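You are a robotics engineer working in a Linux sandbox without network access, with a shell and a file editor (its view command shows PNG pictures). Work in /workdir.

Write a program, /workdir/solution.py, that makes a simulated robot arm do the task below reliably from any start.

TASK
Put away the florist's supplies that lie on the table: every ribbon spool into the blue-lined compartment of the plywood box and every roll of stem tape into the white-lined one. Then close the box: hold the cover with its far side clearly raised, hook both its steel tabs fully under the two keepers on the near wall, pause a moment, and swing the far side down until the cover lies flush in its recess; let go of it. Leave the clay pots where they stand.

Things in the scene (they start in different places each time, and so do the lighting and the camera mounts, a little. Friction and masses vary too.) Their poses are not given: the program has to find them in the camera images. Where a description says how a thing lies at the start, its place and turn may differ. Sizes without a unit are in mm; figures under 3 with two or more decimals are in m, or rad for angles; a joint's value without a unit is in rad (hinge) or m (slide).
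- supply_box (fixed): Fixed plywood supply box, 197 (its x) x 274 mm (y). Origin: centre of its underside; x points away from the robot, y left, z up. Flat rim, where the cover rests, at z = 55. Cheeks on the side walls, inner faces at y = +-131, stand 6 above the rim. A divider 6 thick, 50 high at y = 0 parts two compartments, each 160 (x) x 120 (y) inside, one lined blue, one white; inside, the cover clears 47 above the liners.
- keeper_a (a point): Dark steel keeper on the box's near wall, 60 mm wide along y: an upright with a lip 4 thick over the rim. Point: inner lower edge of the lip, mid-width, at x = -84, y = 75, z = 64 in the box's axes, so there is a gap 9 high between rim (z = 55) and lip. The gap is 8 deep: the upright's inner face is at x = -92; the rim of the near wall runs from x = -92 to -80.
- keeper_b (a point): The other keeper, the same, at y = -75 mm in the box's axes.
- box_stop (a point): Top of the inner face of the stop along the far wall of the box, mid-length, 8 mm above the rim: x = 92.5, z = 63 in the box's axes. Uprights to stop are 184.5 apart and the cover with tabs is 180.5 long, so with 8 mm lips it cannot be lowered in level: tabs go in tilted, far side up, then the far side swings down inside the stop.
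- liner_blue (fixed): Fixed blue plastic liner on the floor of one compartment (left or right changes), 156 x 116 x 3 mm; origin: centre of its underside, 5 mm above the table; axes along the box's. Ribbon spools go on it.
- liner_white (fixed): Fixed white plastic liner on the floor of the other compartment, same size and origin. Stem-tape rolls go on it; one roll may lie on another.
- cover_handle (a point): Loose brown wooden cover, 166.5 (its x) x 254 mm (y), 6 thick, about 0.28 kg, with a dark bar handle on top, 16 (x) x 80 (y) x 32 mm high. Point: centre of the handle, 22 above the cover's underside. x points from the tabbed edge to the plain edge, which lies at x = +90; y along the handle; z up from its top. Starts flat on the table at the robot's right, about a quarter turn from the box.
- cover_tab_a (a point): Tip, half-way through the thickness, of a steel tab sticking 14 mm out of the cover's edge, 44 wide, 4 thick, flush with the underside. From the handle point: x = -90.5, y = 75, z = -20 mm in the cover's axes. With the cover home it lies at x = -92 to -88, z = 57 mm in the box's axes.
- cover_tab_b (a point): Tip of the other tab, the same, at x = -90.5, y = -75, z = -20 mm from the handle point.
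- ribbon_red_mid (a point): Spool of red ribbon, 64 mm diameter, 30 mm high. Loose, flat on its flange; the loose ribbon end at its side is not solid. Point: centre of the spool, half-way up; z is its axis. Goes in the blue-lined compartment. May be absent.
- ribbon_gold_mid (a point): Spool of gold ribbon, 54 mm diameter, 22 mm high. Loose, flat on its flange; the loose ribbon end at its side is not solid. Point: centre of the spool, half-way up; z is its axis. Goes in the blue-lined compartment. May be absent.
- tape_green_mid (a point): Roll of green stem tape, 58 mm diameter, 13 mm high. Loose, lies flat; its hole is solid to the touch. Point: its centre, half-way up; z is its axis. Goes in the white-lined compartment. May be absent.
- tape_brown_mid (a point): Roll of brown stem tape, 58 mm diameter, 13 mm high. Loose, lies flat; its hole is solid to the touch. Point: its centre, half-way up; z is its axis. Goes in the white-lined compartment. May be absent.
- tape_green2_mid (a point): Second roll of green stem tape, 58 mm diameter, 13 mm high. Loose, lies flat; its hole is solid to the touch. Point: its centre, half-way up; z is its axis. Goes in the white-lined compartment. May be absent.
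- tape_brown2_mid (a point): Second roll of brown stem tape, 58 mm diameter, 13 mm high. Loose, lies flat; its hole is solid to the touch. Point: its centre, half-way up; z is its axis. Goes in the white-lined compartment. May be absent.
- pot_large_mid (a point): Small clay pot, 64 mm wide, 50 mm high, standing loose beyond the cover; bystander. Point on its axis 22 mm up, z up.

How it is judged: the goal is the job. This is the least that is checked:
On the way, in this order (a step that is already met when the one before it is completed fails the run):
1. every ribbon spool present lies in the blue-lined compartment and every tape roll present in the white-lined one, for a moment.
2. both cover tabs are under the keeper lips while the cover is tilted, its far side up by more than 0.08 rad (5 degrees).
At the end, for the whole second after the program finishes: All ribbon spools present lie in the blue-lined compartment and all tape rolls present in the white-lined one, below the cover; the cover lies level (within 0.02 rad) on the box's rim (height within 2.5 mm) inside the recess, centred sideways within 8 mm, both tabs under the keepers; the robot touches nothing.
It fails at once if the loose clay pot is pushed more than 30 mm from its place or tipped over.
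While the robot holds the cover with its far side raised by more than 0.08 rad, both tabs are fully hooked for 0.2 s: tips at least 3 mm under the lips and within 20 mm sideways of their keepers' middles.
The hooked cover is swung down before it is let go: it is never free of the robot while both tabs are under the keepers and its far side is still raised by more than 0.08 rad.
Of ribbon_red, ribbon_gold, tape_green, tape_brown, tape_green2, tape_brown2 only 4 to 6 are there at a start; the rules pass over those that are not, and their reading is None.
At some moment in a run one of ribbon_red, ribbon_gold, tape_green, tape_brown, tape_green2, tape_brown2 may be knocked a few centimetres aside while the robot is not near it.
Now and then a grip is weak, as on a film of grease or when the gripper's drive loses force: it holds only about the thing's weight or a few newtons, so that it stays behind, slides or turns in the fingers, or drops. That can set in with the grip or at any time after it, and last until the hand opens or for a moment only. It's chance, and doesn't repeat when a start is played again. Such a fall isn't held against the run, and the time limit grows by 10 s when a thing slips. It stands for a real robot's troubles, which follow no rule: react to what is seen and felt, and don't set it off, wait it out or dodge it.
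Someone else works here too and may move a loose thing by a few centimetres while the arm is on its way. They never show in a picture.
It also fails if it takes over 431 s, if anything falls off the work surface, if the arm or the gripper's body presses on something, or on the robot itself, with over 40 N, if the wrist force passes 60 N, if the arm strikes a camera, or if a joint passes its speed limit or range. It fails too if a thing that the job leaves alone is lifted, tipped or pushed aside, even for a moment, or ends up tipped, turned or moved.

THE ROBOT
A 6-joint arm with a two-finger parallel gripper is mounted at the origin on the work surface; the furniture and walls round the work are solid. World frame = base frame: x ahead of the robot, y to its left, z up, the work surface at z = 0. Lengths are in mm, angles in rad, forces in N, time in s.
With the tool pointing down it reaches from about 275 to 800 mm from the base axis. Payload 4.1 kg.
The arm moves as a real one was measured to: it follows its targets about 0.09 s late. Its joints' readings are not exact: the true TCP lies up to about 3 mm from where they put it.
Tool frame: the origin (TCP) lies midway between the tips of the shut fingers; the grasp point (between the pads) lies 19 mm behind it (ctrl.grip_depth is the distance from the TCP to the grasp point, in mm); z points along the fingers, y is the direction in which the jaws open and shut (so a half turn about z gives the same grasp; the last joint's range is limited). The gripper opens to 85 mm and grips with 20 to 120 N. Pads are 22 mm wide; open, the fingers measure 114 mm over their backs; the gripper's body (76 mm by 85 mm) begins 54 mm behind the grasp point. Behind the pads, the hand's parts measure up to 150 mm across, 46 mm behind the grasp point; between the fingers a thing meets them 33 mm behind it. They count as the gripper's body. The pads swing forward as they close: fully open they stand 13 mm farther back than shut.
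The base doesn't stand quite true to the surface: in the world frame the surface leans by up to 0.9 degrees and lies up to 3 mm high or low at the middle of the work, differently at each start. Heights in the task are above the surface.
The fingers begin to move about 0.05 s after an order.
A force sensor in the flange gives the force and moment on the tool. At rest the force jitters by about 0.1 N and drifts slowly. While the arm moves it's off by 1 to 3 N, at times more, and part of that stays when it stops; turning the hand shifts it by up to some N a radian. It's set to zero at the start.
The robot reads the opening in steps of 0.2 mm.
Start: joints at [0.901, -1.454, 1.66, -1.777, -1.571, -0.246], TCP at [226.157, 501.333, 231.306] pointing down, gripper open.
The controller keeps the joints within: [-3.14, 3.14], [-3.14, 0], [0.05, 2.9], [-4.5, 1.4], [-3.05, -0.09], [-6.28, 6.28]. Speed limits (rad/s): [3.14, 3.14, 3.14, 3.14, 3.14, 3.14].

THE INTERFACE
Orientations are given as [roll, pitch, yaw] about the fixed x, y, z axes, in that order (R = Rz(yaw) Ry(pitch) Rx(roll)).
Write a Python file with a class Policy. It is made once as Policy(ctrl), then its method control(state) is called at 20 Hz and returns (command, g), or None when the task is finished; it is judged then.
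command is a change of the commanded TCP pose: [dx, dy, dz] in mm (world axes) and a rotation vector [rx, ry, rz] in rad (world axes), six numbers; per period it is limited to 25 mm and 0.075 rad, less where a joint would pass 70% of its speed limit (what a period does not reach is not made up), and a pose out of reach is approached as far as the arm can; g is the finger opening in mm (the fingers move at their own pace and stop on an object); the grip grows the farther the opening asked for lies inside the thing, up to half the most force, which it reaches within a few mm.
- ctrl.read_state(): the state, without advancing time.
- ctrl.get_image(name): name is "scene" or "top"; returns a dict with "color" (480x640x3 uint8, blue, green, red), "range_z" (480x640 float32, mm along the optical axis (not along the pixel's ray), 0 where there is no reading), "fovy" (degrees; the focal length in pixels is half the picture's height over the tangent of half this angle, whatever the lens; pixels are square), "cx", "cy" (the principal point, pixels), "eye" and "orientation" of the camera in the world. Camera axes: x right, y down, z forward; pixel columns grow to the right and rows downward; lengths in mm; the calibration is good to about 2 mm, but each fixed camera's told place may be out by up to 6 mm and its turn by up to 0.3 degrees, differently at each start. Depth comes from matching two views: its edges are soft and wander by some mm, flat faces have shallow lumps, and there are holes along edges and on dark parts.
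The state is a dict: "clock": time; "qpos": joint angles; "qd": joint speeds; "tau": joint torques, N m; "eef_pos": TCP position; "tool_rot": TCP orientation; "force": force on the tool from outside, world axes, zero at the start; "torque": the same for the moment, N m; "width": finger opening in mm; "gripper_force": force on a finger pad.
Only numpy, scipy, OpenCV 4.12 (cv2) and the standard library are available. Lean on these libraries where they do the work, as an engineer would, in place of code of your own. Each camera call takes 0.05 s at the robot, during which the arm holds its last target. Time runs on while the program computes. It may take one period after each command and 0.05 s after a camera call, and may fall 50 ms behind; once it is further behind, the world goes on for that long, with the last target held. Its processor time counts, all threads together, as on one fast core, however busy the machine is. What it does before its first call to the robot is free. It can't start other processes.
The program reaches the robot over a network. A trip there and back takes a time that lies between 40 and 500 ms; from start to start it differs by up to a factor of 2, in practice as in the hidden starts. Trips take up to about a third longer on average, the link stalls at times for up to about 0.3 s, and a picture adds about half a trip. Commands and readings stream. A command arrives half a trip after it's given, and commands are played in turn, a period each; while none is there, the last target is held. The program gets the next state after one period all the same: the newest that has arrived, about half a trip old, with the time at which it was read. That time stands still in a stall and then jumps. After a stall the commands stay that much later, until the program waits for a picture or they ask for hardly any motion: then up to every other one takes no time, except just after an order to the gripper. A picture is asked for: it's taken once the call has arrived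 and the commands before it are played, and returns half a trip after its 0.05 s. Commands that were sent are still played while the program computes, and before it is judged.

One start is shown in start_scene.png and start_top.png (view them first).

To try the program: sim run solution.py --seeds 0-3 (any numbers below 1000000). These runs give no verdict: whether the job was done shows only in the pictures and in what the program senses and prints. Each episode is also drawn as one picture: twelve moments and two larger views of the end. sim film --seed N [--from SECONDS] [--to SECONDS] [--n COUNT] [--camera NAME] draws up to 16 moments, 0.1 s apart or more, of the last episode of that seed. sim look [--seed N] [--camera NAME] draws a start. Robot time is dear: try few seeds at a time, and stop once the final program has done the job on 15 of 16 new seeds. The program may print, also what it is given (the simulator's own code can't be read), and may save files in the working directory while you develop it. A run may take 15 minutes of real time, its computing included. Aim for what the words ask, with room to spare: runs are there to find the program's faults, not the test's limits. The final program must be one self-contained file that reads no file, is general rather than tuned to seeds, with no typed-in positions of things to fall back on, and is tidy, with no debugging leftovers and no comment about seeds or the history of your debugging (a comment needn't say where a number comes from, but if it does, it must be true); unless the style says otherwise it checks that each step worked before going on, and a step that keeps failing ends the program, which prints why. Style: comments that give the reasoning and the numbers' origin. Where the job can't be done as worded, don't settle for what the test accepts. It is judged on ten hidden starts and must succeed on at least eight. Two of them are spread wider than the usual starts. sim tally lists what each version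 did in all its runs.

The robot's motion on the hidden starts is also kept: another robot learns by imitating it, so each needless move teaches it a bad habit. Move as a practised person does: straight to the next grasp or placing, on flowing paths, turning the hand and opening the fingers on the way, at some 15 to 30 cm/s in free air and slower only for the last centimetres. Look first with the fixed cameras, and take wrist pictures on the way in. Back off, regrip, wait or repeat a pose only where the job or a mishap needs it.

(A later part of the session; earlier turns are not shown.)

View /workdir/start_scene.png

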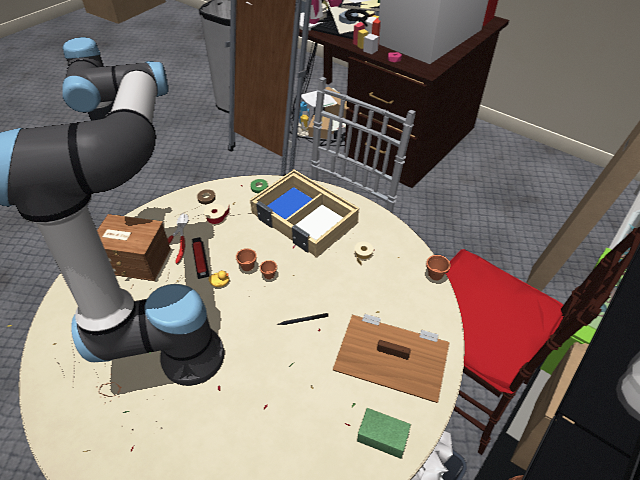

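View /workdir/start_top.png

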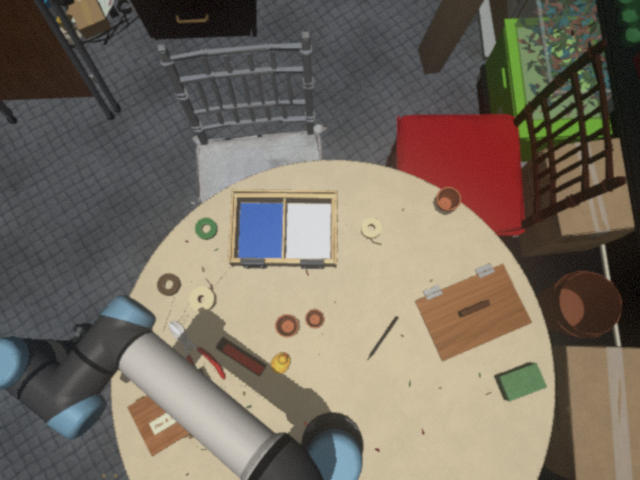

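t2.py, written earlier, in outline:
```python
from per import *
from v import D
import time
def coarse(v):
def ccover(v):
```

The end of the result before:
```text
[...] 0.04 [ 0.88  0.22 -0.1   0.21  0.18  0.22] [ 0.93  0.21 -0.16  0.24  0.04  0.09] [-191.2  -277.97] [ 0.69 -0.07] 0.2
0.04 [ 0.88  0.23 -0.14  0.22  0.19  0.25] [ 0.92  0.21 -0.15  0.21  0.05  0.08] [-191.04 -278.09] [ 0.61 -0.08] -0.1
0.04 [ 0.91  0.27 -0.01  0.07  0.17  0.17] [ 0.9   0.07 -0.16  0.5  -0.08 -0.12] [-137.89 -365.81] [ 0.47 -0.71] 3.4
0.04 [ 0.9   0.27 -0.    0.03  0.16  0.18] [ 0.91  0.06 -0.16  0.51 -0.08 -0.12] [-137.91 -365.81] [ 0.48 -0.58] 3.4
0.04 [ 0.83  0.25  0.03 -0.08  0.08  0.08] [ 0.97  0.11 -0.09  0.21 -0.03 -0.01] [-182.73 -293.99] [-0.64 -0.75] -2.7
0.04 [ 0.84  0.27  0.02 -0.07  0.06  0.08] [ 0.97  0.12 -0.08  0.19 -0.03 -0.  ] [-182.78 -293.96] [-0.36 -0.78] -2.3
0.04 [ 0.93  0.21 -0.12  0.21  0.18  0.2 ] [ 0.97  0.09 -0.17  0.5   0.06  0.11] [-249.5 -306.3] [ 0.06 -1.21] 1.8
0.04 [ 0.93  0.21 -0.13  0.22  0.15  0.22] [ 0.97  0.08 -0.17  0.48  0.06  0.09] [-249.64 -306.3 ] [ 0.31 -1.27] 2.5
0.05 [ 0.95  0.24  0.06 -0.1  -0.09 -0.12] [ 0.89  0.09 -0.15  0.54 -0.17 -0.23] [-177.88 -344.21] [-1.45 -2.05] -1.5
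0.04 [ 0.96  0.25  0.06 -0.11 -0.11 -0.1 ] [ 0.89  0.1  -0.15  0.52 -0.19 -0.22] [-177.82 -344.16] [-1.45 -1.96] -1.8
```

```bash
cd /workdir; (cat per.py; sed -n '/^def coarse/,/^if __name__/p' t2.py | head -n -1; cat <<'E'
import pickle,time
Ro=Rotation
def down(yaw): return Ro.from_euler('xyz',[np.pi,0,yaw])
class Policy:
    def __init__(s, ctrl):
        s.c=ctrl; s.st=ctrl.read_state(); s.p=np.array(s.st['eef_pos']); s.R=Ro.from_euler('xyz',s.st['tool_rot']); s.g=85
        s.pics=[]; s.touches=[]; s.gen=s.run(); s.fn='data/e2_%d.pkl'%time.time_ns()
    def control(s,state):
        s.st=state
        return next(s.gen,None)
    def step(s,p,R):
        c=np.r_[p-s.p,(R*s.R.inv()).as_rotvec()]; s.p=p.copy(); s.R=R; return c,s.g
    def wait(s,t):
        for _ in range(int(t*20)): yield s.step(s.p,s.R)
    def move(s,p,R,v=250):
        p=apply(s.W,p);R=Ro.from_matrix(s.W[:3,:3])*R;p0=s.p;R0=s.R;rv=(R*R0.inv()).as_rotvec()
        n=int(max(np.linalg.norm(p-p0)/v,np.linalg.norm(rv)/0.7,.3)*20*1.3)
        for i in range(1,n+1):
            u=(1-np.cos(np.pi*i/n))/2
            yield s.step(p0+(p-p0)*u,Ro.from_rotvec(rv*u)*R0)
    def pic(s):
        yield from s.wait(.1)
        a=s.c.get_image('top');b=s.c.get_image('scene');s.pics.append(dict(top=a,scene=b,state=s.c.read_state()))
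    def touch(s,d,name):
        yield from s.wait(.9)
        d=s.W[:3,:3]@d;f0=s.st['force']@d;L=[]
        for i in range(500):
            if s.st['force']@d-f0<-2: break
            yield s.step(s.p+.05*d,s.R)
        s.touches.append((name,s.st));pickle.dump((s.pics,s.touches),open(s.fn,'wb'))
        print(name,i,apply(np.linalg.inv(s.W),s.st['eef_pos']).round(1))
        for i in range(6): yield s.step(s.p-d,s.R)
    def run(s):
        yield from s.pic()
        vs,_=setup(s.pics[0]);A,B=[v.told@np.linalg.inv(v.camera) for v in vs.values()];s.W=A@nudge(gap(A,B)/2)
        C=fit_flat(vs['top'],ccover(vs['top']),COVER_EDGES)[0]
        for p,y in [((-170,400,80),0.7),((0,250,80),0.3),((0,63,100),0)]:
            yield from s.move(p,down(y)); yield from s.pic()
        s.g=0
        yield from s.wait(1)
        yield from s.move((0,63,18),down(0)); yield from s.touch([0,0,-1],'liner')
        yield from s.move((0,63,43),down(0));yield from s.move((57,63,43),down(0)); yield from s.touch([1,0,0],'x')
        yield from s.pic()
        yield from s.move((0,63,43),down(0));yield from s.move((0,63,100),down(0))
        yield from s.move((0,-63,100),down(1.57));yield from s.move((0,-63,43),down(1.57));yield from s.move((0,-100,43),down(1.57)); yield from s.touch([0,-1,0],'y')
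        yield from s.pic()
        yield from s.move((0,-63,43),down(1.57));yield from s.move((0,-63,100),down(1.57))
        yield from s.move((40,-230,100),down(.8));yield from s.pic()
        yield from s.move(apply(C,(45,0,100)),down(.8));yield from s.pic()
        yield from s.move(apply(C,(45,0,16)),down(.8));yield from s.touch([0,0,-1],'cover')
E
) > exp2.py; time sim run exp2.py --seeds 10-15
```

```text
seed 10: ran (71.74 s, 0.07 s of it while the program computed)
  peaks (forces smoothed over 0.04 s; joint_speed as a share of its limit): {'wrist_N': 10.39, 'joint_speed': 0.31}; upsets: ['tape_brown knocked at 16.8 s']
  printed:
    liner 181 [ 0.  63.   9.4]
    x 227 [67.9 63.  43. ]
    y 317 [   0.  -115.3   43. ]
    cover 134 [-167.5 -415.5    9.8]
seed 11: ran (70.72 s, 0.08 s of it while the program computed)
  peaks (forces smoothed over 0.04 s; joint_speed as a share of its limit): {'wrist_N': 12.47, 'joint_speed': 0.31}; upsets: ['tape_green2 knocked at 24.0 s']
  printed:
    liner 98 [-0.  63.  13.6]
    x 403 [76.7 63.  43. ]
    y 225 [  -0.  -110.7   43. ]
    cover 108 [-228.9 -350.6   11. ]
seed 12: ran (74.13 s, 0.07 s of it while the program computed)
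  peaks (forces smoothed over 0.04 s; joint_speed as a share of its limit): {'wrist_N': 8.39, 'joint_speed': 0.31}; upsets: ['tape_green knocked at 15.7 s']
  printed:
    liner 207 [ 0. 63.  8.]
    x 291 [71. 63. 43.]
    y 230 [   0. -111.   43.]
    cover 183 [-198.  -347.9    7.2]
seed 13: ran (94.02 s, 0.07 s of it while the program computed)
  peaks (forces smoothed over 0.04 s; joint_speed as a share of its limit): {'wrist_N': 11.0, 'joint_speed': 0.31}; upsets: ['ribbon_red was moved 32 mm at 2.6 s', 'ribbon_red knocked at 50.0 s']
  printed:
    liner 374 [ 0.  63.  -0.2]
    x 316 [72.2 63.  43. ]
    y 233 [   0. -111.   43.]
    cover 362 [-139.7 -317.5   -1.6]
seed 14: ran (108.98 s, 0.07 s of it while the program computed)
  peaks (forces smoothed over 0.04 s; joint_speed as a share of its limit): {'wrist_N': 10.17, 'joint_speed': 0.31}; upsets: ['tape_brown knocked at 49.2 s']
  printed:
    liner 399 [-0.  63.  -1.5]
    x 405 [76.5 63.  42.9]
    y 368 [  -0.  -117.8   43. ]
    cover 379 [-285.2 -382.5   -2.4]
seed 15: ran (66.83 s, 0.05 s of it while the program computed)
  peaks (forces smoothed over 0.04 s; joint_speed as a share of its limit): {'wrist_N': 14.72, 'joint_speed': 0.31}; upsets: ['tape_green2 knocked at 35.3 s']
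  printed:
    liner 121 [ 0.  63.  12.5]
    x 225 [67.8 63.  43. ]
    y 313 [  -0. -115.   43.]
    cover 98 [-135.3 -332.9   11.6]
seed 10 drawn, picture: /workdir/pics/film_16_10.png
seed 11 drawn, picture: /workdir/pics/film_16_11.png
seed 12 drawn, picture: /workdir/pics/film_16_12.png
seed 13 drawn, picture: /workdir/pics/film_16_13.png
seed 14 drawn, picture: /workdir/pics/film_16_14.png
seed 15 drawn, picture: /workdir/pics/film_16_15.png
6 run

real	2m5.424s
user	0m0.026s
sys	0m0.005s
```

```bash
cd /workdir; cat > t3.py <<'E'
from t2 import *
import pickle,glob
np.set_printoptions(precision=2,suppress=True,linewidth=200)
E2=[pickle.load(open(f,'rb')) for f in sorted(glob.glob('data/e2_*.pkl'))]
ANG=np.linspace(0,2*np.pi,24,endpoint=False);DIRS=np.c_[np.cos(ANG),np.sin(ANG)]
PHI=np.linspace(0,2*np.pi,64,endpoint=False)
def link(st): return pose(st['eef_pos'],st['tool_rot'])@pose(rpy=(0,0,-st['qpos'][5]))
def capm(p):
    c,s=np.cos(PHI),np.sin(PHI)
    return np.vstack([np.c_[p[0]*c,p[0]*s,-(p[1]+0*c)],np.c_[p[2]*c,p[2]*s,-(p[3]+0*c)],np.c_[p[4]*c,p[4]*s,-(p[5]+p[6]*c+p[7]*s)]])
def capmask(v,centre):
    uv=v.project(centre).round();Z=4
    g=np.stack(np.meshgrid(*[np.arange(-40,40,1/Z)]*2),-1)+uv
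    c=sample(v.colour,g);d=sample(v.depth,g,cv2.INTER_NEAREST)
    b=c[...,0]-c[...,2]
    mid=np.median(c[140:180,140:180].reshape(-1,3),axis=0)
    m=(b>.45*(mid[0]-mid[2]))&(c[...,1]>(c[...,0]+c[...,2])/2)&((d==0)|(abs(d-v.local(centre)[2])<80))
    m=cv2.morphologyEx(m.astype(np.uint8),cv2.MORPH_OPEN,np.ones((13,13)))
    n,lab=cv2.connectedComponents(m);m=(lab==lab[160,160])&(m>0)
    o=c.copy();cv2.drawContours(o,cv2.findContours(m.astype(np.uint8),0,1)[0],-1,(0,0,255),1)
    dz=np.median(d[m&(d>0)]) if m.any() else 0
    return g[m],o,dz
S=[];tiles=[]
for pics,touches in E2:
    vs,_=setup(pics[0]);A,B=[v.told@np.linalg.inv(v.camera) for v in vs.values()];W=A@nudge(gap(A,B)/2)
    obs=[];row=[]
    for k,p in enumerate(pics):
        for n in vs:
            v=View(p[n],vs[n].camera);L=link(p['state'])
            pts,o,dz=capmask(v,apply(np.linalg.inv(W)@L,[0,0,-335]))
            if k in(0,1,3,6,7):row.append(cv2.resize(o,(190,190)))
            if len(pts)>3000 and (k or n=='scene'): obs.append((v,L,(pts@DIRS.T).max(0),n,k,pts.mean(0),dz,len(pts)/16))
    tiles.append(np.hstack(row));S.append((A,B,W,obs,touches))
cv2.imwrite('a.png',np.vstack(tiles).clip(0,255).astype(np.uint8))
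pickle.dump(S,open('S.pkl','wb'))
E
python3 t3.py
```

View /workdir/a.png

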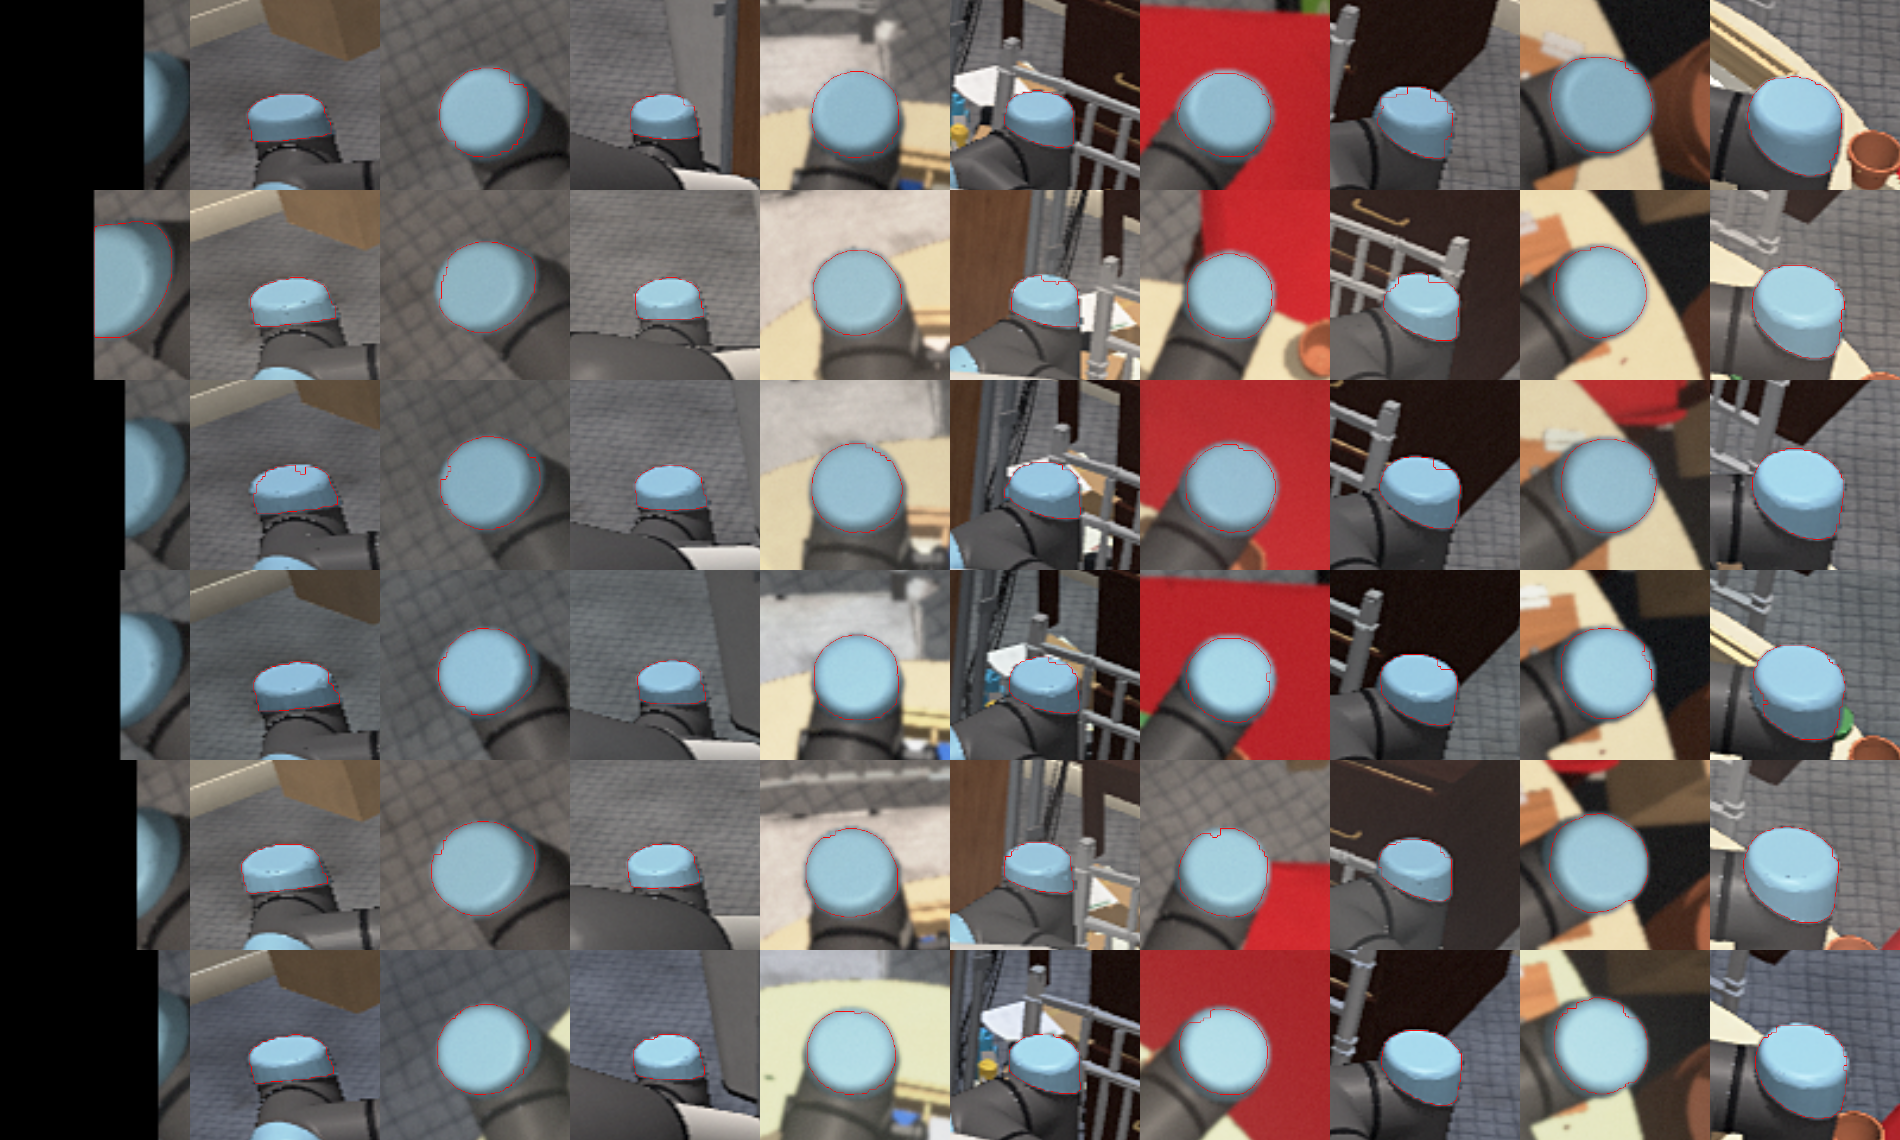

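```bash
cd /workdir; cat > t4.py <<'E'
from t2 import *
import pickle
np.set_printoptions(precision=2,suppress=True,linewidth=200)
S=pickle.load(open('S.pkl','rb'))
ANG=np.linspace(0,2*np.pi,36,endpoint=False);DIRS=np.c_[np.cos(ANG),np.sin(ANG)]
PHI=np.linspace(0,2*np.pi,120,endpoint=False)
def capm(p):
    c,s=np.cos(PHI),np.sin(PHI)
    return np.vstack([np.c_[p[0]*c,p[0]*s,-(p[1]+0*c)],np.c_[p[2]*c,p[2]*s,-(p[3]+0*c)],np.c_[p[4]*c,p[4]*s,-(p[5]+p[6]*c+p[7]*s)]])
def meas(v,T,p,reach):
    uv=v.project(apply(T,capm(p)));sup=uv[(uv@DIRS.T).argmax(0)]
    s=np.arange(-reach-.5,reach+.51,.25)
    c=sample(v.colour,sup[:,None]+s[:,None]*DIRS[:,None],cv2.INTER_CUBIC);b=c[...,0]-c[...,2]
    g=b[:,:-4]-b[:,4:];s=s[2:-2];k=g.argmax(1)
    w=np.maximum(g-.7*g.max(1,keepdims=True),0)*(abs(s-s[k][:,None])<=1)+1e-9
    return (sup*DIRS).sum(1)+w@s/w.sum(1)
p=np.array([31,330,36,325,39,305,0,0.]);X=np.zeros((len(S),6))
sig=np.r_[[4]*3,[.003]*3]
def Wof(i,x): return S[i][2]@nudge(x)
for it in range(4):
    M=[[o[2] if it==0 else meas(o[0],np.linalg.inv(Wof(i,X[i]))@o[1],p,2.5) for o in s[3]] for i,s in enumerate(S)]
    def res(z,split=False):
        p=z[:8];X=z[8:].reshape(-1,6);r=[];m=capm(p);rr=[]
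        for i,s in enumerate(S):
            Wi=np.linalg.inv(Wof(i,X[i]))
            for o,mm in zip(s[3],M[i]): r.append(((o[0].project(apply(Wi@o[1],m))@DIRS.T).max(0)-mm)/.6);rr.append(r[-1]*.6)
            r.append(X[i]/sig)
        return rr if split else np.concatenate(r)
    z=least_squares(res,np.r_[p,X.ravel()],loss='soft_l1',x_scale='jac',max_nfev=12).x;p=z[:8];X=z[8:].reshape(-1,6)
    print(p,np.median(abs(np.concatenate(res(z,1)))))
rr=iter(res(z,1))
for i,s in enumerate(S):
    Wi=np.linalg.inv(Wof(i,X[i]));print(X[i]*[1,1,1,1e3,1e3,1e3])
    print('  ',' '.join('%s%d'%(o[3][0],o[4])+str(np.linalg.lstsq(DIRS,next(rr),rcond=None)[0].round(1)) for o in s[3]))
    print('   TOUCH',[round(float(apply(Wi,st['eef_pos'])[a]-t),2) for (n,st),a,t in zip(s[4],(2,0,1,2),(8,69,-112,6))])
E
time python3 t4.py
```

```text
Traceback (most recent call last):
  File "/workdir/t4.py", line 29, in <module>
    z=least_squares(res,np.r_[p,X.ravel()],loss='soft_l1',x_scale='jac',max_nfev=12).x;p=z[:8];X=z[8:].reshape(-1,6)
      ~~~~~~~~~~~~~^^^^^^^^^^^^^^^^^^^^^^^^^^^^^^^^^^^^^^^^^^^^^^^^^^^^^^^^^^^^^^^^^
  File "/workdir/t4.py", line 26, in res
    for o,mm in zip(s[3],M[i]): r.append(((o[0].project(apply(Wi@o[1],m))@DIRS.T).max(0)-mm)/.6);rr.append(r[-1]*.6)
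                                          ~~~~~~~~~~~~~~~~~~~~~~~~~~~~~~~~~~~~~~~~~~~~~~^~~
ValueError: operands could not be broadcast together with shapes (36,) (24,) 

real	0m0.606s
user	0m0.922s
sys	0m0.225s
```

```bash
cd /workdir; sed -i 's/2\*np.pi,36,/2*np.pi,24,/' t4.py; time python3 t4.py
```

```text
[ 31.62 328.7   35.35 319.28  36.5  297.22 -15.47  -0.23] 0.3703754076050743
[ 32.16 328.38  36.03 318.78  38.92 298.81 -14.41  -0.98] 0.30962454801377254
[ 31.99 328.56  36.02 318.53  39.11 298.71 -14.36  -0.91] 0.31133017629147025
[ 31.97 328.52  35.99 318.51  39.1  298.5  -14.39  -0.76] 0.31221423926923825
[ 8.65  2.34  5.13  4.49 -5.11 -0.91]
   s0[-0.4  0.1] t1[-0.3 -0.3] s1[-0.1  0.1] t2[ 0.4 -0.5] s2[0.2 0.2] t3[-0.2 -0.2] s3[-0.1  0.1] t4[-0.3  0.1] s4[ 0.1 -0. ] t5[-0.2  0.1] s5[0.1 0.1] t6[-0.1 -0.2] s6[ 0.3 -0.1] t7[0.3 0.7] s7[0.4 0.2]
   TOUCH [0.22, -0.85, -0.9, 2.72]
[-0.93 -3.55  1.76 -2.59 -0.63  2.06]
   s0[ 0.1 -0.1] t1[0.1 0.3] s1[ 0.1 -0. ] t2[0.3 0. ] s2[ 0.1 -0.1] t3[-0.  -0.1] s3[ 0.2 -0. ] t4[-0.3  0.2] s4[ 0.5 -0.3] t5[-0.2 -0.2] s5[-0.1  0.1] t6[-0.2  0. ] s6[-0.3 -0. ] t7[ 0.5 -0. ] s7[-0.3  0.1]
   TOUCH [-0.15, -0.06, 0.14, 1.03]
[ 4.72  4.41 -4.63 10.22 -3.39  6.05]
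   s0[-1.1  0.3] t1[-1.5 -0.8] s1[-0.4  0.6] t2[-0.8 -0.6] s2[-0.1  0.4] t3[-0.3 -0.5] s3[0.2 0.3] t4[-0.4 -0.3] s4[0.  0.6] t5[-0.  -0.1] s5[0.3 0.4] t6[ 0.5 -0.4] s6[0.4 0. ] t7[0.7 0.8] s7[0.2 0.1]
   TOUCH [-4.16, -1.03, -2.87, 0.82]
[1.97 3.43 2.44 6.76 0.4  5.64]
   s0[-0.7  0.1] t1[ 0.2 -0.2] s1[-0.1  0.2] t2[ 0.1 -0. ] s2[0.2 0.1] t3[-0.2 -0.1] s3[ 0.9 -0.3] t4[-0.2  0.3] s4[0.3 0.1] t5[-0.2  0. ] s5[0.3 0. ] t6[-0.4  0. ] s6[ 0.8 -0.2] t7[-0.3  0.3] s7[ 0.1 -0.1]
   TOUCH [-2.8, 0.36, -2.1, 1.1]
[ 6.84 -4.46 -4.75  5.01 -4.66 -0.14]
   s0[-0.3  0.2] t1[-2.3  0.1] s1[-0.1  0.5] t2[-1.3 -0.7] s2[-0.2  0.6] t3[-0.4 -0.7] s3[0.3 0.4] t4[-0.6 -0.3] s4[0.1 0.6] t5[ 0.  -0.2] s5[0.1 0.5] t6[ 0.7 -1. ] s6[0.3 0.3] t7[2.  1.3] s7[0.1 0.4]
   TOUCH [-5.01, 0.91, -1.08, -0.44]
[-0.46 -4.9   3.03 -7.09 -2.62 -2.63]
   s0[0.4 0.2] t1[-0.7  0.1] s1[0.2 0. ] t2[-0.5 -0.3] s2[0.  0.1] t3[ 0.6 -0.1] s3[-0.2  0.1] t4[-0.3 -0.1] s4[-0.4  0.1] t5[-0.1 -0.4] s5[-0.5  0.1] t6[ 0.7 -0.5] s6[-0.5  0.4] t7[1. 0.] s7[-0.5 -0.1]
   TOUCH [1.94, -0.86, 1.64, 0.57]

real	0m5.989s
user	0m16.857s
sys	0m0.229s
```

```bash
cd /workdir; cat > t5.py <<'E'
import os;os.environ['OPENBLAS_NUM_THREADS']='1'
from t2 import *
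import pickle,glob,copy,sys
np.set_printoptions(precision=2,suppress=True,linewidth=220)
exec(open('t4.py').read().split('p=np.array([31')[0].split("'rb'))")[1])
S=pickle.load(open('S.pkl','rb'));E2=[pickle.load(open(f,'rb')) for f in sorted(glob.glob('data/e2_*.pkl'))]
CAP=np.array([31.97,328.52,35.99,318.51,39.1,298.5,-14.39,0])
def fk(q):
    T=np.eye(4);out=[]
    for qi,d,a,al in zip(q,(162.5,0,0,133.3,99.7,99.6),(0,-425,-392.2,0,0,0),(np.pi/2,0,0,np.pi/2,-np.pi/2,0)):
        out.append(T);T=T@pose((0,0,d),(0,0,qi))@pose((a,0,0),(al,0,0))
    return [pose(rpy=(0,0,np.pi))@t for t in out+[T]]
def screws(st):
    # (6 joints) origin, axis in world
    F=fk(st['qpos']);off=None
    return np.array([f[:3,3] for f in F[:6]])*FL,np.array([f[:3,2] for f in F[:6]])*FL
st=E2[0][0][0]['state'];F=fk(st['qpos'])[-1];FL=np.array([1,1,1]) if F[1,3]>0 else np.array([-1,-1,1])
def jerr(sc,dq):
    o,a=sc;w=dq@a;t=dq@np.cross(o,a);return nudge(np.r_[t,w])
def prep(pics,touches):
    vs,_=setup(pics[0]);Q={}
    C=fit_flat(vs['top'],ccover(vs['top']),COVER_EDGES)[0]
    for n,v in vs.items():
        e=BOX_EDGES[~behind_box(v.camera[:3,3],BOX_EDGES[:,0])];q={}
        for nm,T,ed in(('box',np.eye(4),e),('cov',fit_flat(v,C,COVER_EDGES)[0],COVER_EDGES)):
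            jac,off,ok=edge_offsets(v,T,ed,1.5);uv=v.project(apply(T,ed[:,0]));t=v.project(apply(T,ed.sum(1)))-uv
            nr=t[:,::-1]*[1,-1]/np.linalg.norm(t,axis=1,keepdims=True)
            q[nm]=(ed[ok,0],nr[ok],((uv*nr).sum(1)+off)[ok])
        q['plane']=v.local(np.array([[0,350,0],[0,-350,0],[-500,-300,0],[-300,100,0.]]))
        Q[n]=q
    A,B=[v.told@np.linalg.inv(v.camera) for v in vs.values()];W=A@nudge(gap(A,B)/2);obs=[]
    for k,p in enumerate(pics):
        for n in vs:
            if k==0 and n=='top':continue
            v=View(p[n],vs[n].camera);st=p['state'];L=pose(st['eef_pos'],st['tool_rot'])@pose(rpy=(0,0,-st['qpos'][5]));T=np.linalg.inv(W)@L
            for reach in(9,4,2.5,2.5):
                m=meas(v,T,CAP,reach);r=m-(v.project(apply(T,capm(CAP)))@DIRS.T).max(0)
                d=least_squares(lambda x:DIRS@x-r,[0,0],loss='cauchy',f_scale=1).x
                T=pose(v.camera[:3,:2]@d*v.local(apply(T,[0,0,-320]))[2]/v.focal)@T
            top=apply(T,np.c_[np.mgrid[-14:15:2,-14:15:2].reshape(2,-1).T,[-328.5]*225]);uv=v.project(top);z=sample(v.depth,uv[None],cv2.INTER_NEAREST)[0]
            c=v.local(apply(T,[0,0,-328.5]));dz=c[2]+np.median((z-v.local(top)[:,2])[z>0])
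            obs.append((n,k,L,m,screws(st),dz))
    return vs,Q,W,C,obs,touches
PR=[prep(*e) for e in E2]
def solve(pr,sd=0,so=0,sf=0,sq=0,stilt=0,usecapd=0,ks=range(8),touch=0,cap=CAP,sk=0):
    vs,Q,W0,C0,obs,touches=pr;m=capm(cap)
    def res(z,out=False):
        W=W0@nudge(z[12:18]*SC);Wi=np.linalg.inv(W);C=C0@pose((z[18],z[19],0),(0,0,z[20]/300));dq=z[21:27]*sq;r=[z[21:]];V={};info={}
        for i,(n,v0) in enumerate(vs.items()):
            v=copy.copy(v0);v.camera=v0.camera@nudge(z[6*i:6*i+6]*SC);nu=z[27+6*i:33+6*i];v.focal=v0.focal*(1+sf*nu[0]);V[n]=(v,nu)
            g=gap(v.told,W@v.camera);r.append(g/np.r_[[3.]*3,[.0025]*3]);info[n]=g*[1,1,1,1e3,1e3,1e3]
            for nm,T in(('box',np.eye(4)),('cov',C)):
                p,nr,d=Q[n][nm];r.append(rob(((v.project(apply(T,p))*nr).sum(1)-d)/.3)*.2)
            p=Q[n]['plane']*[v0.focal/v.focal,v0.focal/v.focal,1];p=p*(1+sd*nu[1]+so*nu[2]/p[:,2:]+stilt*(p[:,:2]/p[:,2:])@nu[3:5,None])
            r.append(apply(v.camera,p)[:,2]/.4)
        cr=[];dd=[]
        for n,k,L,mm,sc,dz in obs:
            if k not in ks:continue
            v,nu=V[n];T=Wi@jerr(sc,dq)@L;e=(v.project(apply(T,m))@DIRS.T).max(0)-mm;r.append(rob(e/.4)*.5);cr.append(np.linalg.lstsq(DIRS,e,rcond=None)[0] if out else 0)
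            e=dz*(1+sd*nu[1])+so*nu[2]-v.local(apply(T,[0,0,-cap[1]]))[2];dd.append(e)
            if usecapd:r.append([e/2.5])
        t=[apply(Wi@jerr(screws(st),dq),st['eef_pos'])[a]-t for (n,st),a,t in zip(touches,(2,0,1,2),(8,69,-112,6))]
        if touch:r.append(np.array(t)/.3)
        if out:return np.array(t),np.sqrt(np.mean(np.square(cr))),info,np.array(dd)
        return np.concatenate(r)
    s=least_squares(res,np.zeros(39),max_nfev=15)
    return s.cost,s.x,*res(s.x,1)
SC=np.r_[1,1,1,[.001]*3]
def rob(e): return np.sign(e)*np.sqrt(2*(np.sqrt(1+e*e)-1))
if __name__=='__main__':
 for kw in (dict(),dict(sd=.005),dict(sf=.005),dict(sq=.002),dict(sd=.005,sq=.002),dict(sd=.005,sf=.005,sq=.002),dict(sd=.005,stilt=.005,sq=.002)):
    print(kw)
    for pr in PR:
        c,z,t,cr,info,dd=solve(pr,**kw);print('  %.0f'%c,t,'%.2f'%cr,'q',z[21:27],'top',z[27:32],'sc',z[33:38],'capd',dd[1::2].mean().round(1),dd[::2].mean().round(1))
E
time python3 t5.py
```

```text
{}
  59 [-0.32  0.23 -0.05  0.76] 0.20 q [-0.  0. -0.  0.  0. -0.] top [-0.  0.  0. -0. -0.] sc [ 0. -0.  0.  0.  0.] capd -1.4 -2.3
  50 [ 0.02 -0.29 -0.25  1.44] 0.21 q [-0. -0. -0. -0. -0.  0.] top [-0. -0.  0.  0. -0.] sc [-0.  0.  0.  0. -0.] capd -1.0 -2.4
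  85 [-5.89  1.43  0.16 -4.37] 0.40 q [ 0.  0. -0. -0. -0. -0.] top [-0. -0. -0. -0.  0.] sc [ 0.  0.  0. -0.  0.] capd -4.7 -3.5
  69 [-3.88  0.89 -0.28 -1.92] 0.29 q [ 0. -0. -0. -0. -0. -0.] top [ 0.  0. -0.  0. -0.] sc [-0.  0.  0.  0.  0.] capd -4.5 -5.6
  128 [-6.34  3.25  1.06 -5.03] 0.64 q [-0.  0. -0.  0.  0.  0.] top [-0. -0.  0. -0.  0.] sc [ 0. -0.  0. -0.  0.] capd -3.8 -9.1
  99 [ 2.76 -1.27 -0.02  3.29] 0.42 q [-0. -0. -0.  0.  0. -0.] top [ 0. -0.  0. -0. -0.] sc [ 0. -0. -0. -0.  0.] capd 1.6 1.0
{'sd': 0.005}
  58 [ 0.26 -0.04 -0.06  1.24] 0.21 q [ 0.  0. -0. -0. -0.  0.] top [ 0.   -0.01  0.   -0.    0.  ] sc [ 0.   0.2  0.  -0.  -0. ] capd -0.8 -1.8
  49 [-1.02  0.16 -0.09  0.54] 0.22 q [-0. -0. -0.  0. -0. -0.] top [ 0.   -0.13  0.   -0.   -0.  ] sc [ 0.  -0.3  0.   0.  -0. ] capd -1.8 -3.3
  51 [-0.02 -0.68 -0.72  1.03] 0.17 q [-0. -0. -0.  0. -0.  0.] top [ 0.    1.38  0.   -0.    0.  ] sc [ 0.   1.4  0.  -0.  -0. ] capd -1.3 1.6
  54 [-0.74 -0.51 -0.53  0.8 ] 0.17 q [ 0.  0. -0. -0. -0. -0.] top [ 0.    0.05  0.    0.   -0.  ] sc [-0.    1.02 -0.    0.   -0.  ] capd -1.6 -2.9
  57 [-1.11  0.77 -0.05  0.01] 0.16 q [-0. -0.  0.  0.  0. -0.] top [-0.    1.91  0.   -0.   -0.  ] sc [-0.    0.92  0.   -0.   -0.  ] capd -2.0 -4.2
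  63 [-0.94  0.32 -0.28  0.32] 0.18 q [ 0.  0. -0.  0.  0. -0.] top [-0.    0.18  0.   -0.   -0.  ] sc [ 0.   -1.41 -0.   -0.    0.  ] capd -2.2 -1.7
{'sf': 0.005}
  58 [-0.08  0.1  -0.05  1.02] 0.21 q [-0.  0.  0. -0.  0. -0.] top [ 0.05  0.   -0.    0.   -0.  ] sc [-0.12  0.    0.    0.    0.  ] capd -1.1 -1.9
  50 [-0.06 -0.23 -0.26  1.34] 0.21 q [ 0.  0. -0. -0.  0. -0.] top [-0.07 -0.    0.    0.    0.  ] sc [ 0.06  0.   -0.   -0.   -0.  ] capd -1.1 -2.5
  64 [-2.94  0.49 -0.26 -1.27] 0.24 q [ 0.  0. -0. -0.  0.  0.] top [-1.38  0.    0.   -0.    0.  ] sc [-0.82  0.    0.   -0.    0.  ] capd -1.4 -0.0
  58 [-0.86 -0.45 -0.52  1.37] 0.19 q [-0.  0. -0.  0.  0.  0.] top [-0.15  0.   -0.    0.   -0.  ] sc [-1.2  0.   0.  -0.   0. ] capd -1.5 -1.6
  64 [-4.14  2.39  0.32 -2.6 ] 0.20 q [-0.  0.  0.  0.  0.  0.] top [-2.04 -0.    0.   -0.   -0.  ] sc [-0.35 -0.   -0.    0.    0.  ] capd -1.2 -6.8
  69 [-0.53  0.18 -0.13 -0.09] 0.18 q [-0. -0. -0.  0.  0. -0.] top [-0.31 -0.    0.    0.    0.  ] sc [ 1.51 -0.   -0.    0.   -0.  ] capd -1.6 -3.1
{'sq': 0.002}
  57 [ 0.09 -0.66  0.42  1.04] 0.19 q [ 0.24 -0.08  1.19  0.04  0.15  0.09] top [ 0. -0. -0. -0. -0.] sc [-0.  0. -0.  0. -0.] capd -1.1 -1.8
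  49 [ 0.41 -0.96 -0.06  1.77] 0.20 q [-0.68 -0.15  0.85  0.13  0.18  0.09] top [-0. -0.  0.  0. -0.] sc [ 0. -0. -0. -0. -0.] capd -0.7 -1.9
  68 [-4.2   1.33 -0.1  -3.08] 0.25 q [-0.93 -3.22  2.05 -0.4   0.25  0.03] top [-0.  0.  0. -0.  0.] sc [-0.  0.  0. -0.  0.] capd -2.9 -0.8
  67 [-3.57  0.21  0.03 -1.61] 0.28 q [-1.19 -0.07  0.8   0.25  0.21  0.07] top [-0.  0. -0. -0.  0.] sc [-0.  0. -0.  0. -0.] capd -4.3 -5.3
  106 [-4.45  3.08  0.68 -4.05] 0.41 q [ 0.86 -4.2   2.44 -0.76  0.13 -0.04] top [ 0.  0. -0.  0. -0.] sc [0. 0. 0. 0. 0.] capd -1.9 -5.9
  97 [ 3.25 -1.85  0.4   3.62] 0.38 q [ 0.28 -0.61  1.19 -0.05  0.18  0.06] top [-0.  0. -0. -0.  0.] sc [-0. -0. -0. -0.  0.] capd 2.0 1.7
{'sd': 0.005, 'sq': 0.002}
  56 [ 0.37 -0.71  0.43  1.17] 0.19 q [ 0.34 -0.44  1.37 -0.05  0.14  0.08] top [-0.   -0.15  0.   -0.    0.  ] sc [0.   0.11 0.   0.   0.  ] capd -0.5 -1.5
  47 [-1.01 -0.27  0.15  0.48] 0.21 q [-0.79 -0.65  1.14  0.04  0.19  0.08] top [-0.   -0.29  0.    0.   -0.  ] sc [-0.   -0.44 -0.    0.    0.  ] capd -1.6 -2.9
  49 [-0.08 -0.73 -0.52  0.88] 0.15 q [-0.61 -1.1   0.94  0.01  0.2   0.08] top [0.   1.18 0.   0.   0.  ] sc [ 0.    1.23 -0.   -0.    0.  ] capd -1.0 2.0
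  52 [-0.72 -0.91 -0.27  0.74] 0.15 q [-0.78 -0.65  1.02  0.1   0.16  0.05] top [-0.   -0.09 -0.   -0.   -0.  ] sc [ 0.    0.89 -0.   -0.    0.  ] capd -1.4 -2.6
  55 [-1.    0.49  0.25 -0.09] 0.16 q [ 0.75 -0.71  0.83  0.02  0.12  0.06] top [-0.   1.8 -0.   0.  -0. ] sc [-0.    0.86 -0.   -0.   -0.  ] capd -1.7 -3.8
  62 [-0.87 -0.35  0.24  0.34] 0.18 q [-0.53  0.11  0.83  0.18  0.24  0.1 ] top [0.   0.13 0.   0.   0.  ] sc [ 0.   -1.47 -0.   -0.   -0.  ] capd -2.1 -1.6
{'sd': 0.005, 'sf': 0.005, 'sq': 0.002}
  56 [-0.03 -0.65  0.54  0.6 ] 0.19 q [ 0.36 -0.37  1.51 -0.04  0.14  0.08] top [ 0.08 -0.17  0.   -0.   -0.  ] sc [ 0.35  0.27 -0.   -0.   -0.  ] capd -1.0 -2.2
  46 [-1.17  0.11  0.09  0.31] 0.20 q [-0.76 -0.78  0.83  0.02  0.19  0.08] top [-0.64 -0.75  0.    0.   -0.  ] sc [-0.03 -0.46  0.   -0.   -0.  ] capd -0.8 -3.1
  49 [-0.6  -0.41 -0.46  0.28] 0.16 q [-0.59 -1.14  0.85  0.    0.2   0.08] top [-0.4   0.84  0.   -0.    0.  ] sc [0.28 1.34 0.   0.   0.  ] capd -0.9 1.2
  52 [-0.58 -0.71 -0.37  1.01] 0.15 q [-0.77 -0.79  0.76  0.08  0.16  0.05] top [-0.4  -0.34 -0.   -0.    0.  ] sc [-0.29  0.74 -0.   -0.    0.  ] capd -0.7 -2.2
  53 [-1.54  1.09  0.16 -0.73] 0.16 q [ 0.79 -0.88  0.5   0.    0.11  0.06] top [-0.84  1.14 -0.    0.    0.  ] sc [ 0.18  0.92 -0.   -0.    0.  ] capd -0.9 -4.6
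  61 [-1.73  0.11  0.39 -0.67] 0.18 q [-0.49  0.1   0.73  0.18  0.23  0.1 ] top [-0.51 -0.34 -0.   -0.   -0.  ] sc [ 0.51 -1.24  0.   -0.   -0.  ] capd -2.1 -3.0
{'sd': 0.005, 'stilt': 0.005, 'sq': 0.002}
  54 [-0.29 -0.23  0.64 -0.56] 0.19 q [ 0.32 -0.42  1.26 -0.03  0.14  0.08] top [ 0.   -0.25 -0.   -0.4   0.23] sc [ 0.    0.02 -0.   -0.45 -0.94] capd -1.2 -1.8
  47 [-1.05 -0.22  0.16  1.02] 0.21 q [-0.73 -0.65  1.15  0.05  0.19  0.08] top [ 0.   -0.3  -0.    0.07  0.43] sc [-0.   -0.41 -0.    0.02  0.51] capd -1.5 -2.9
  47 [-1.67  0.17  0.16 -0.16] 0.15 q [-0.61 -1.01  0.77  0.03  0.21  0.09] top [ 0.    0.99 -0.    0.65  0.49] sc [ 0.    0.99  0.    0.11 -0.06] capd -2.2 0.3
  51 [-1.1  -0.73 -0.07  0.91] 0.15 q [-0.78 -0.62  0.97  0.1   0.16  0.05] top [ 0.   -0.13 -0.    0.31  0.21] sc [-0.    0.84 -0.   -0.2   0.4 ] capd -1.5 -3.1
  52 [-2.67  1.69  0.86 -0.86] 0.15 q [ 0.74 -0.6   0.62  0.05  0.12  0.07] top [ 0.    1.6  -0.    0.73  0.6 ] sc [-0.    0.61 -0.   -0.02  0.14] capd -2.7 -5.6
  60 [-1.96  0.3   0.67  0.1 ] 0.18 q [-0.46  0.21  0.66  0.2   0.24  0.1 ] top [ 0.   -0.04 -0.    0.39  0.84] sc [-0.   -1.59  0.    0.12  0.33] capd -3.1 -2.8

real	0m49.926s
user	0m49.562s
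sys	0m0.328s
```

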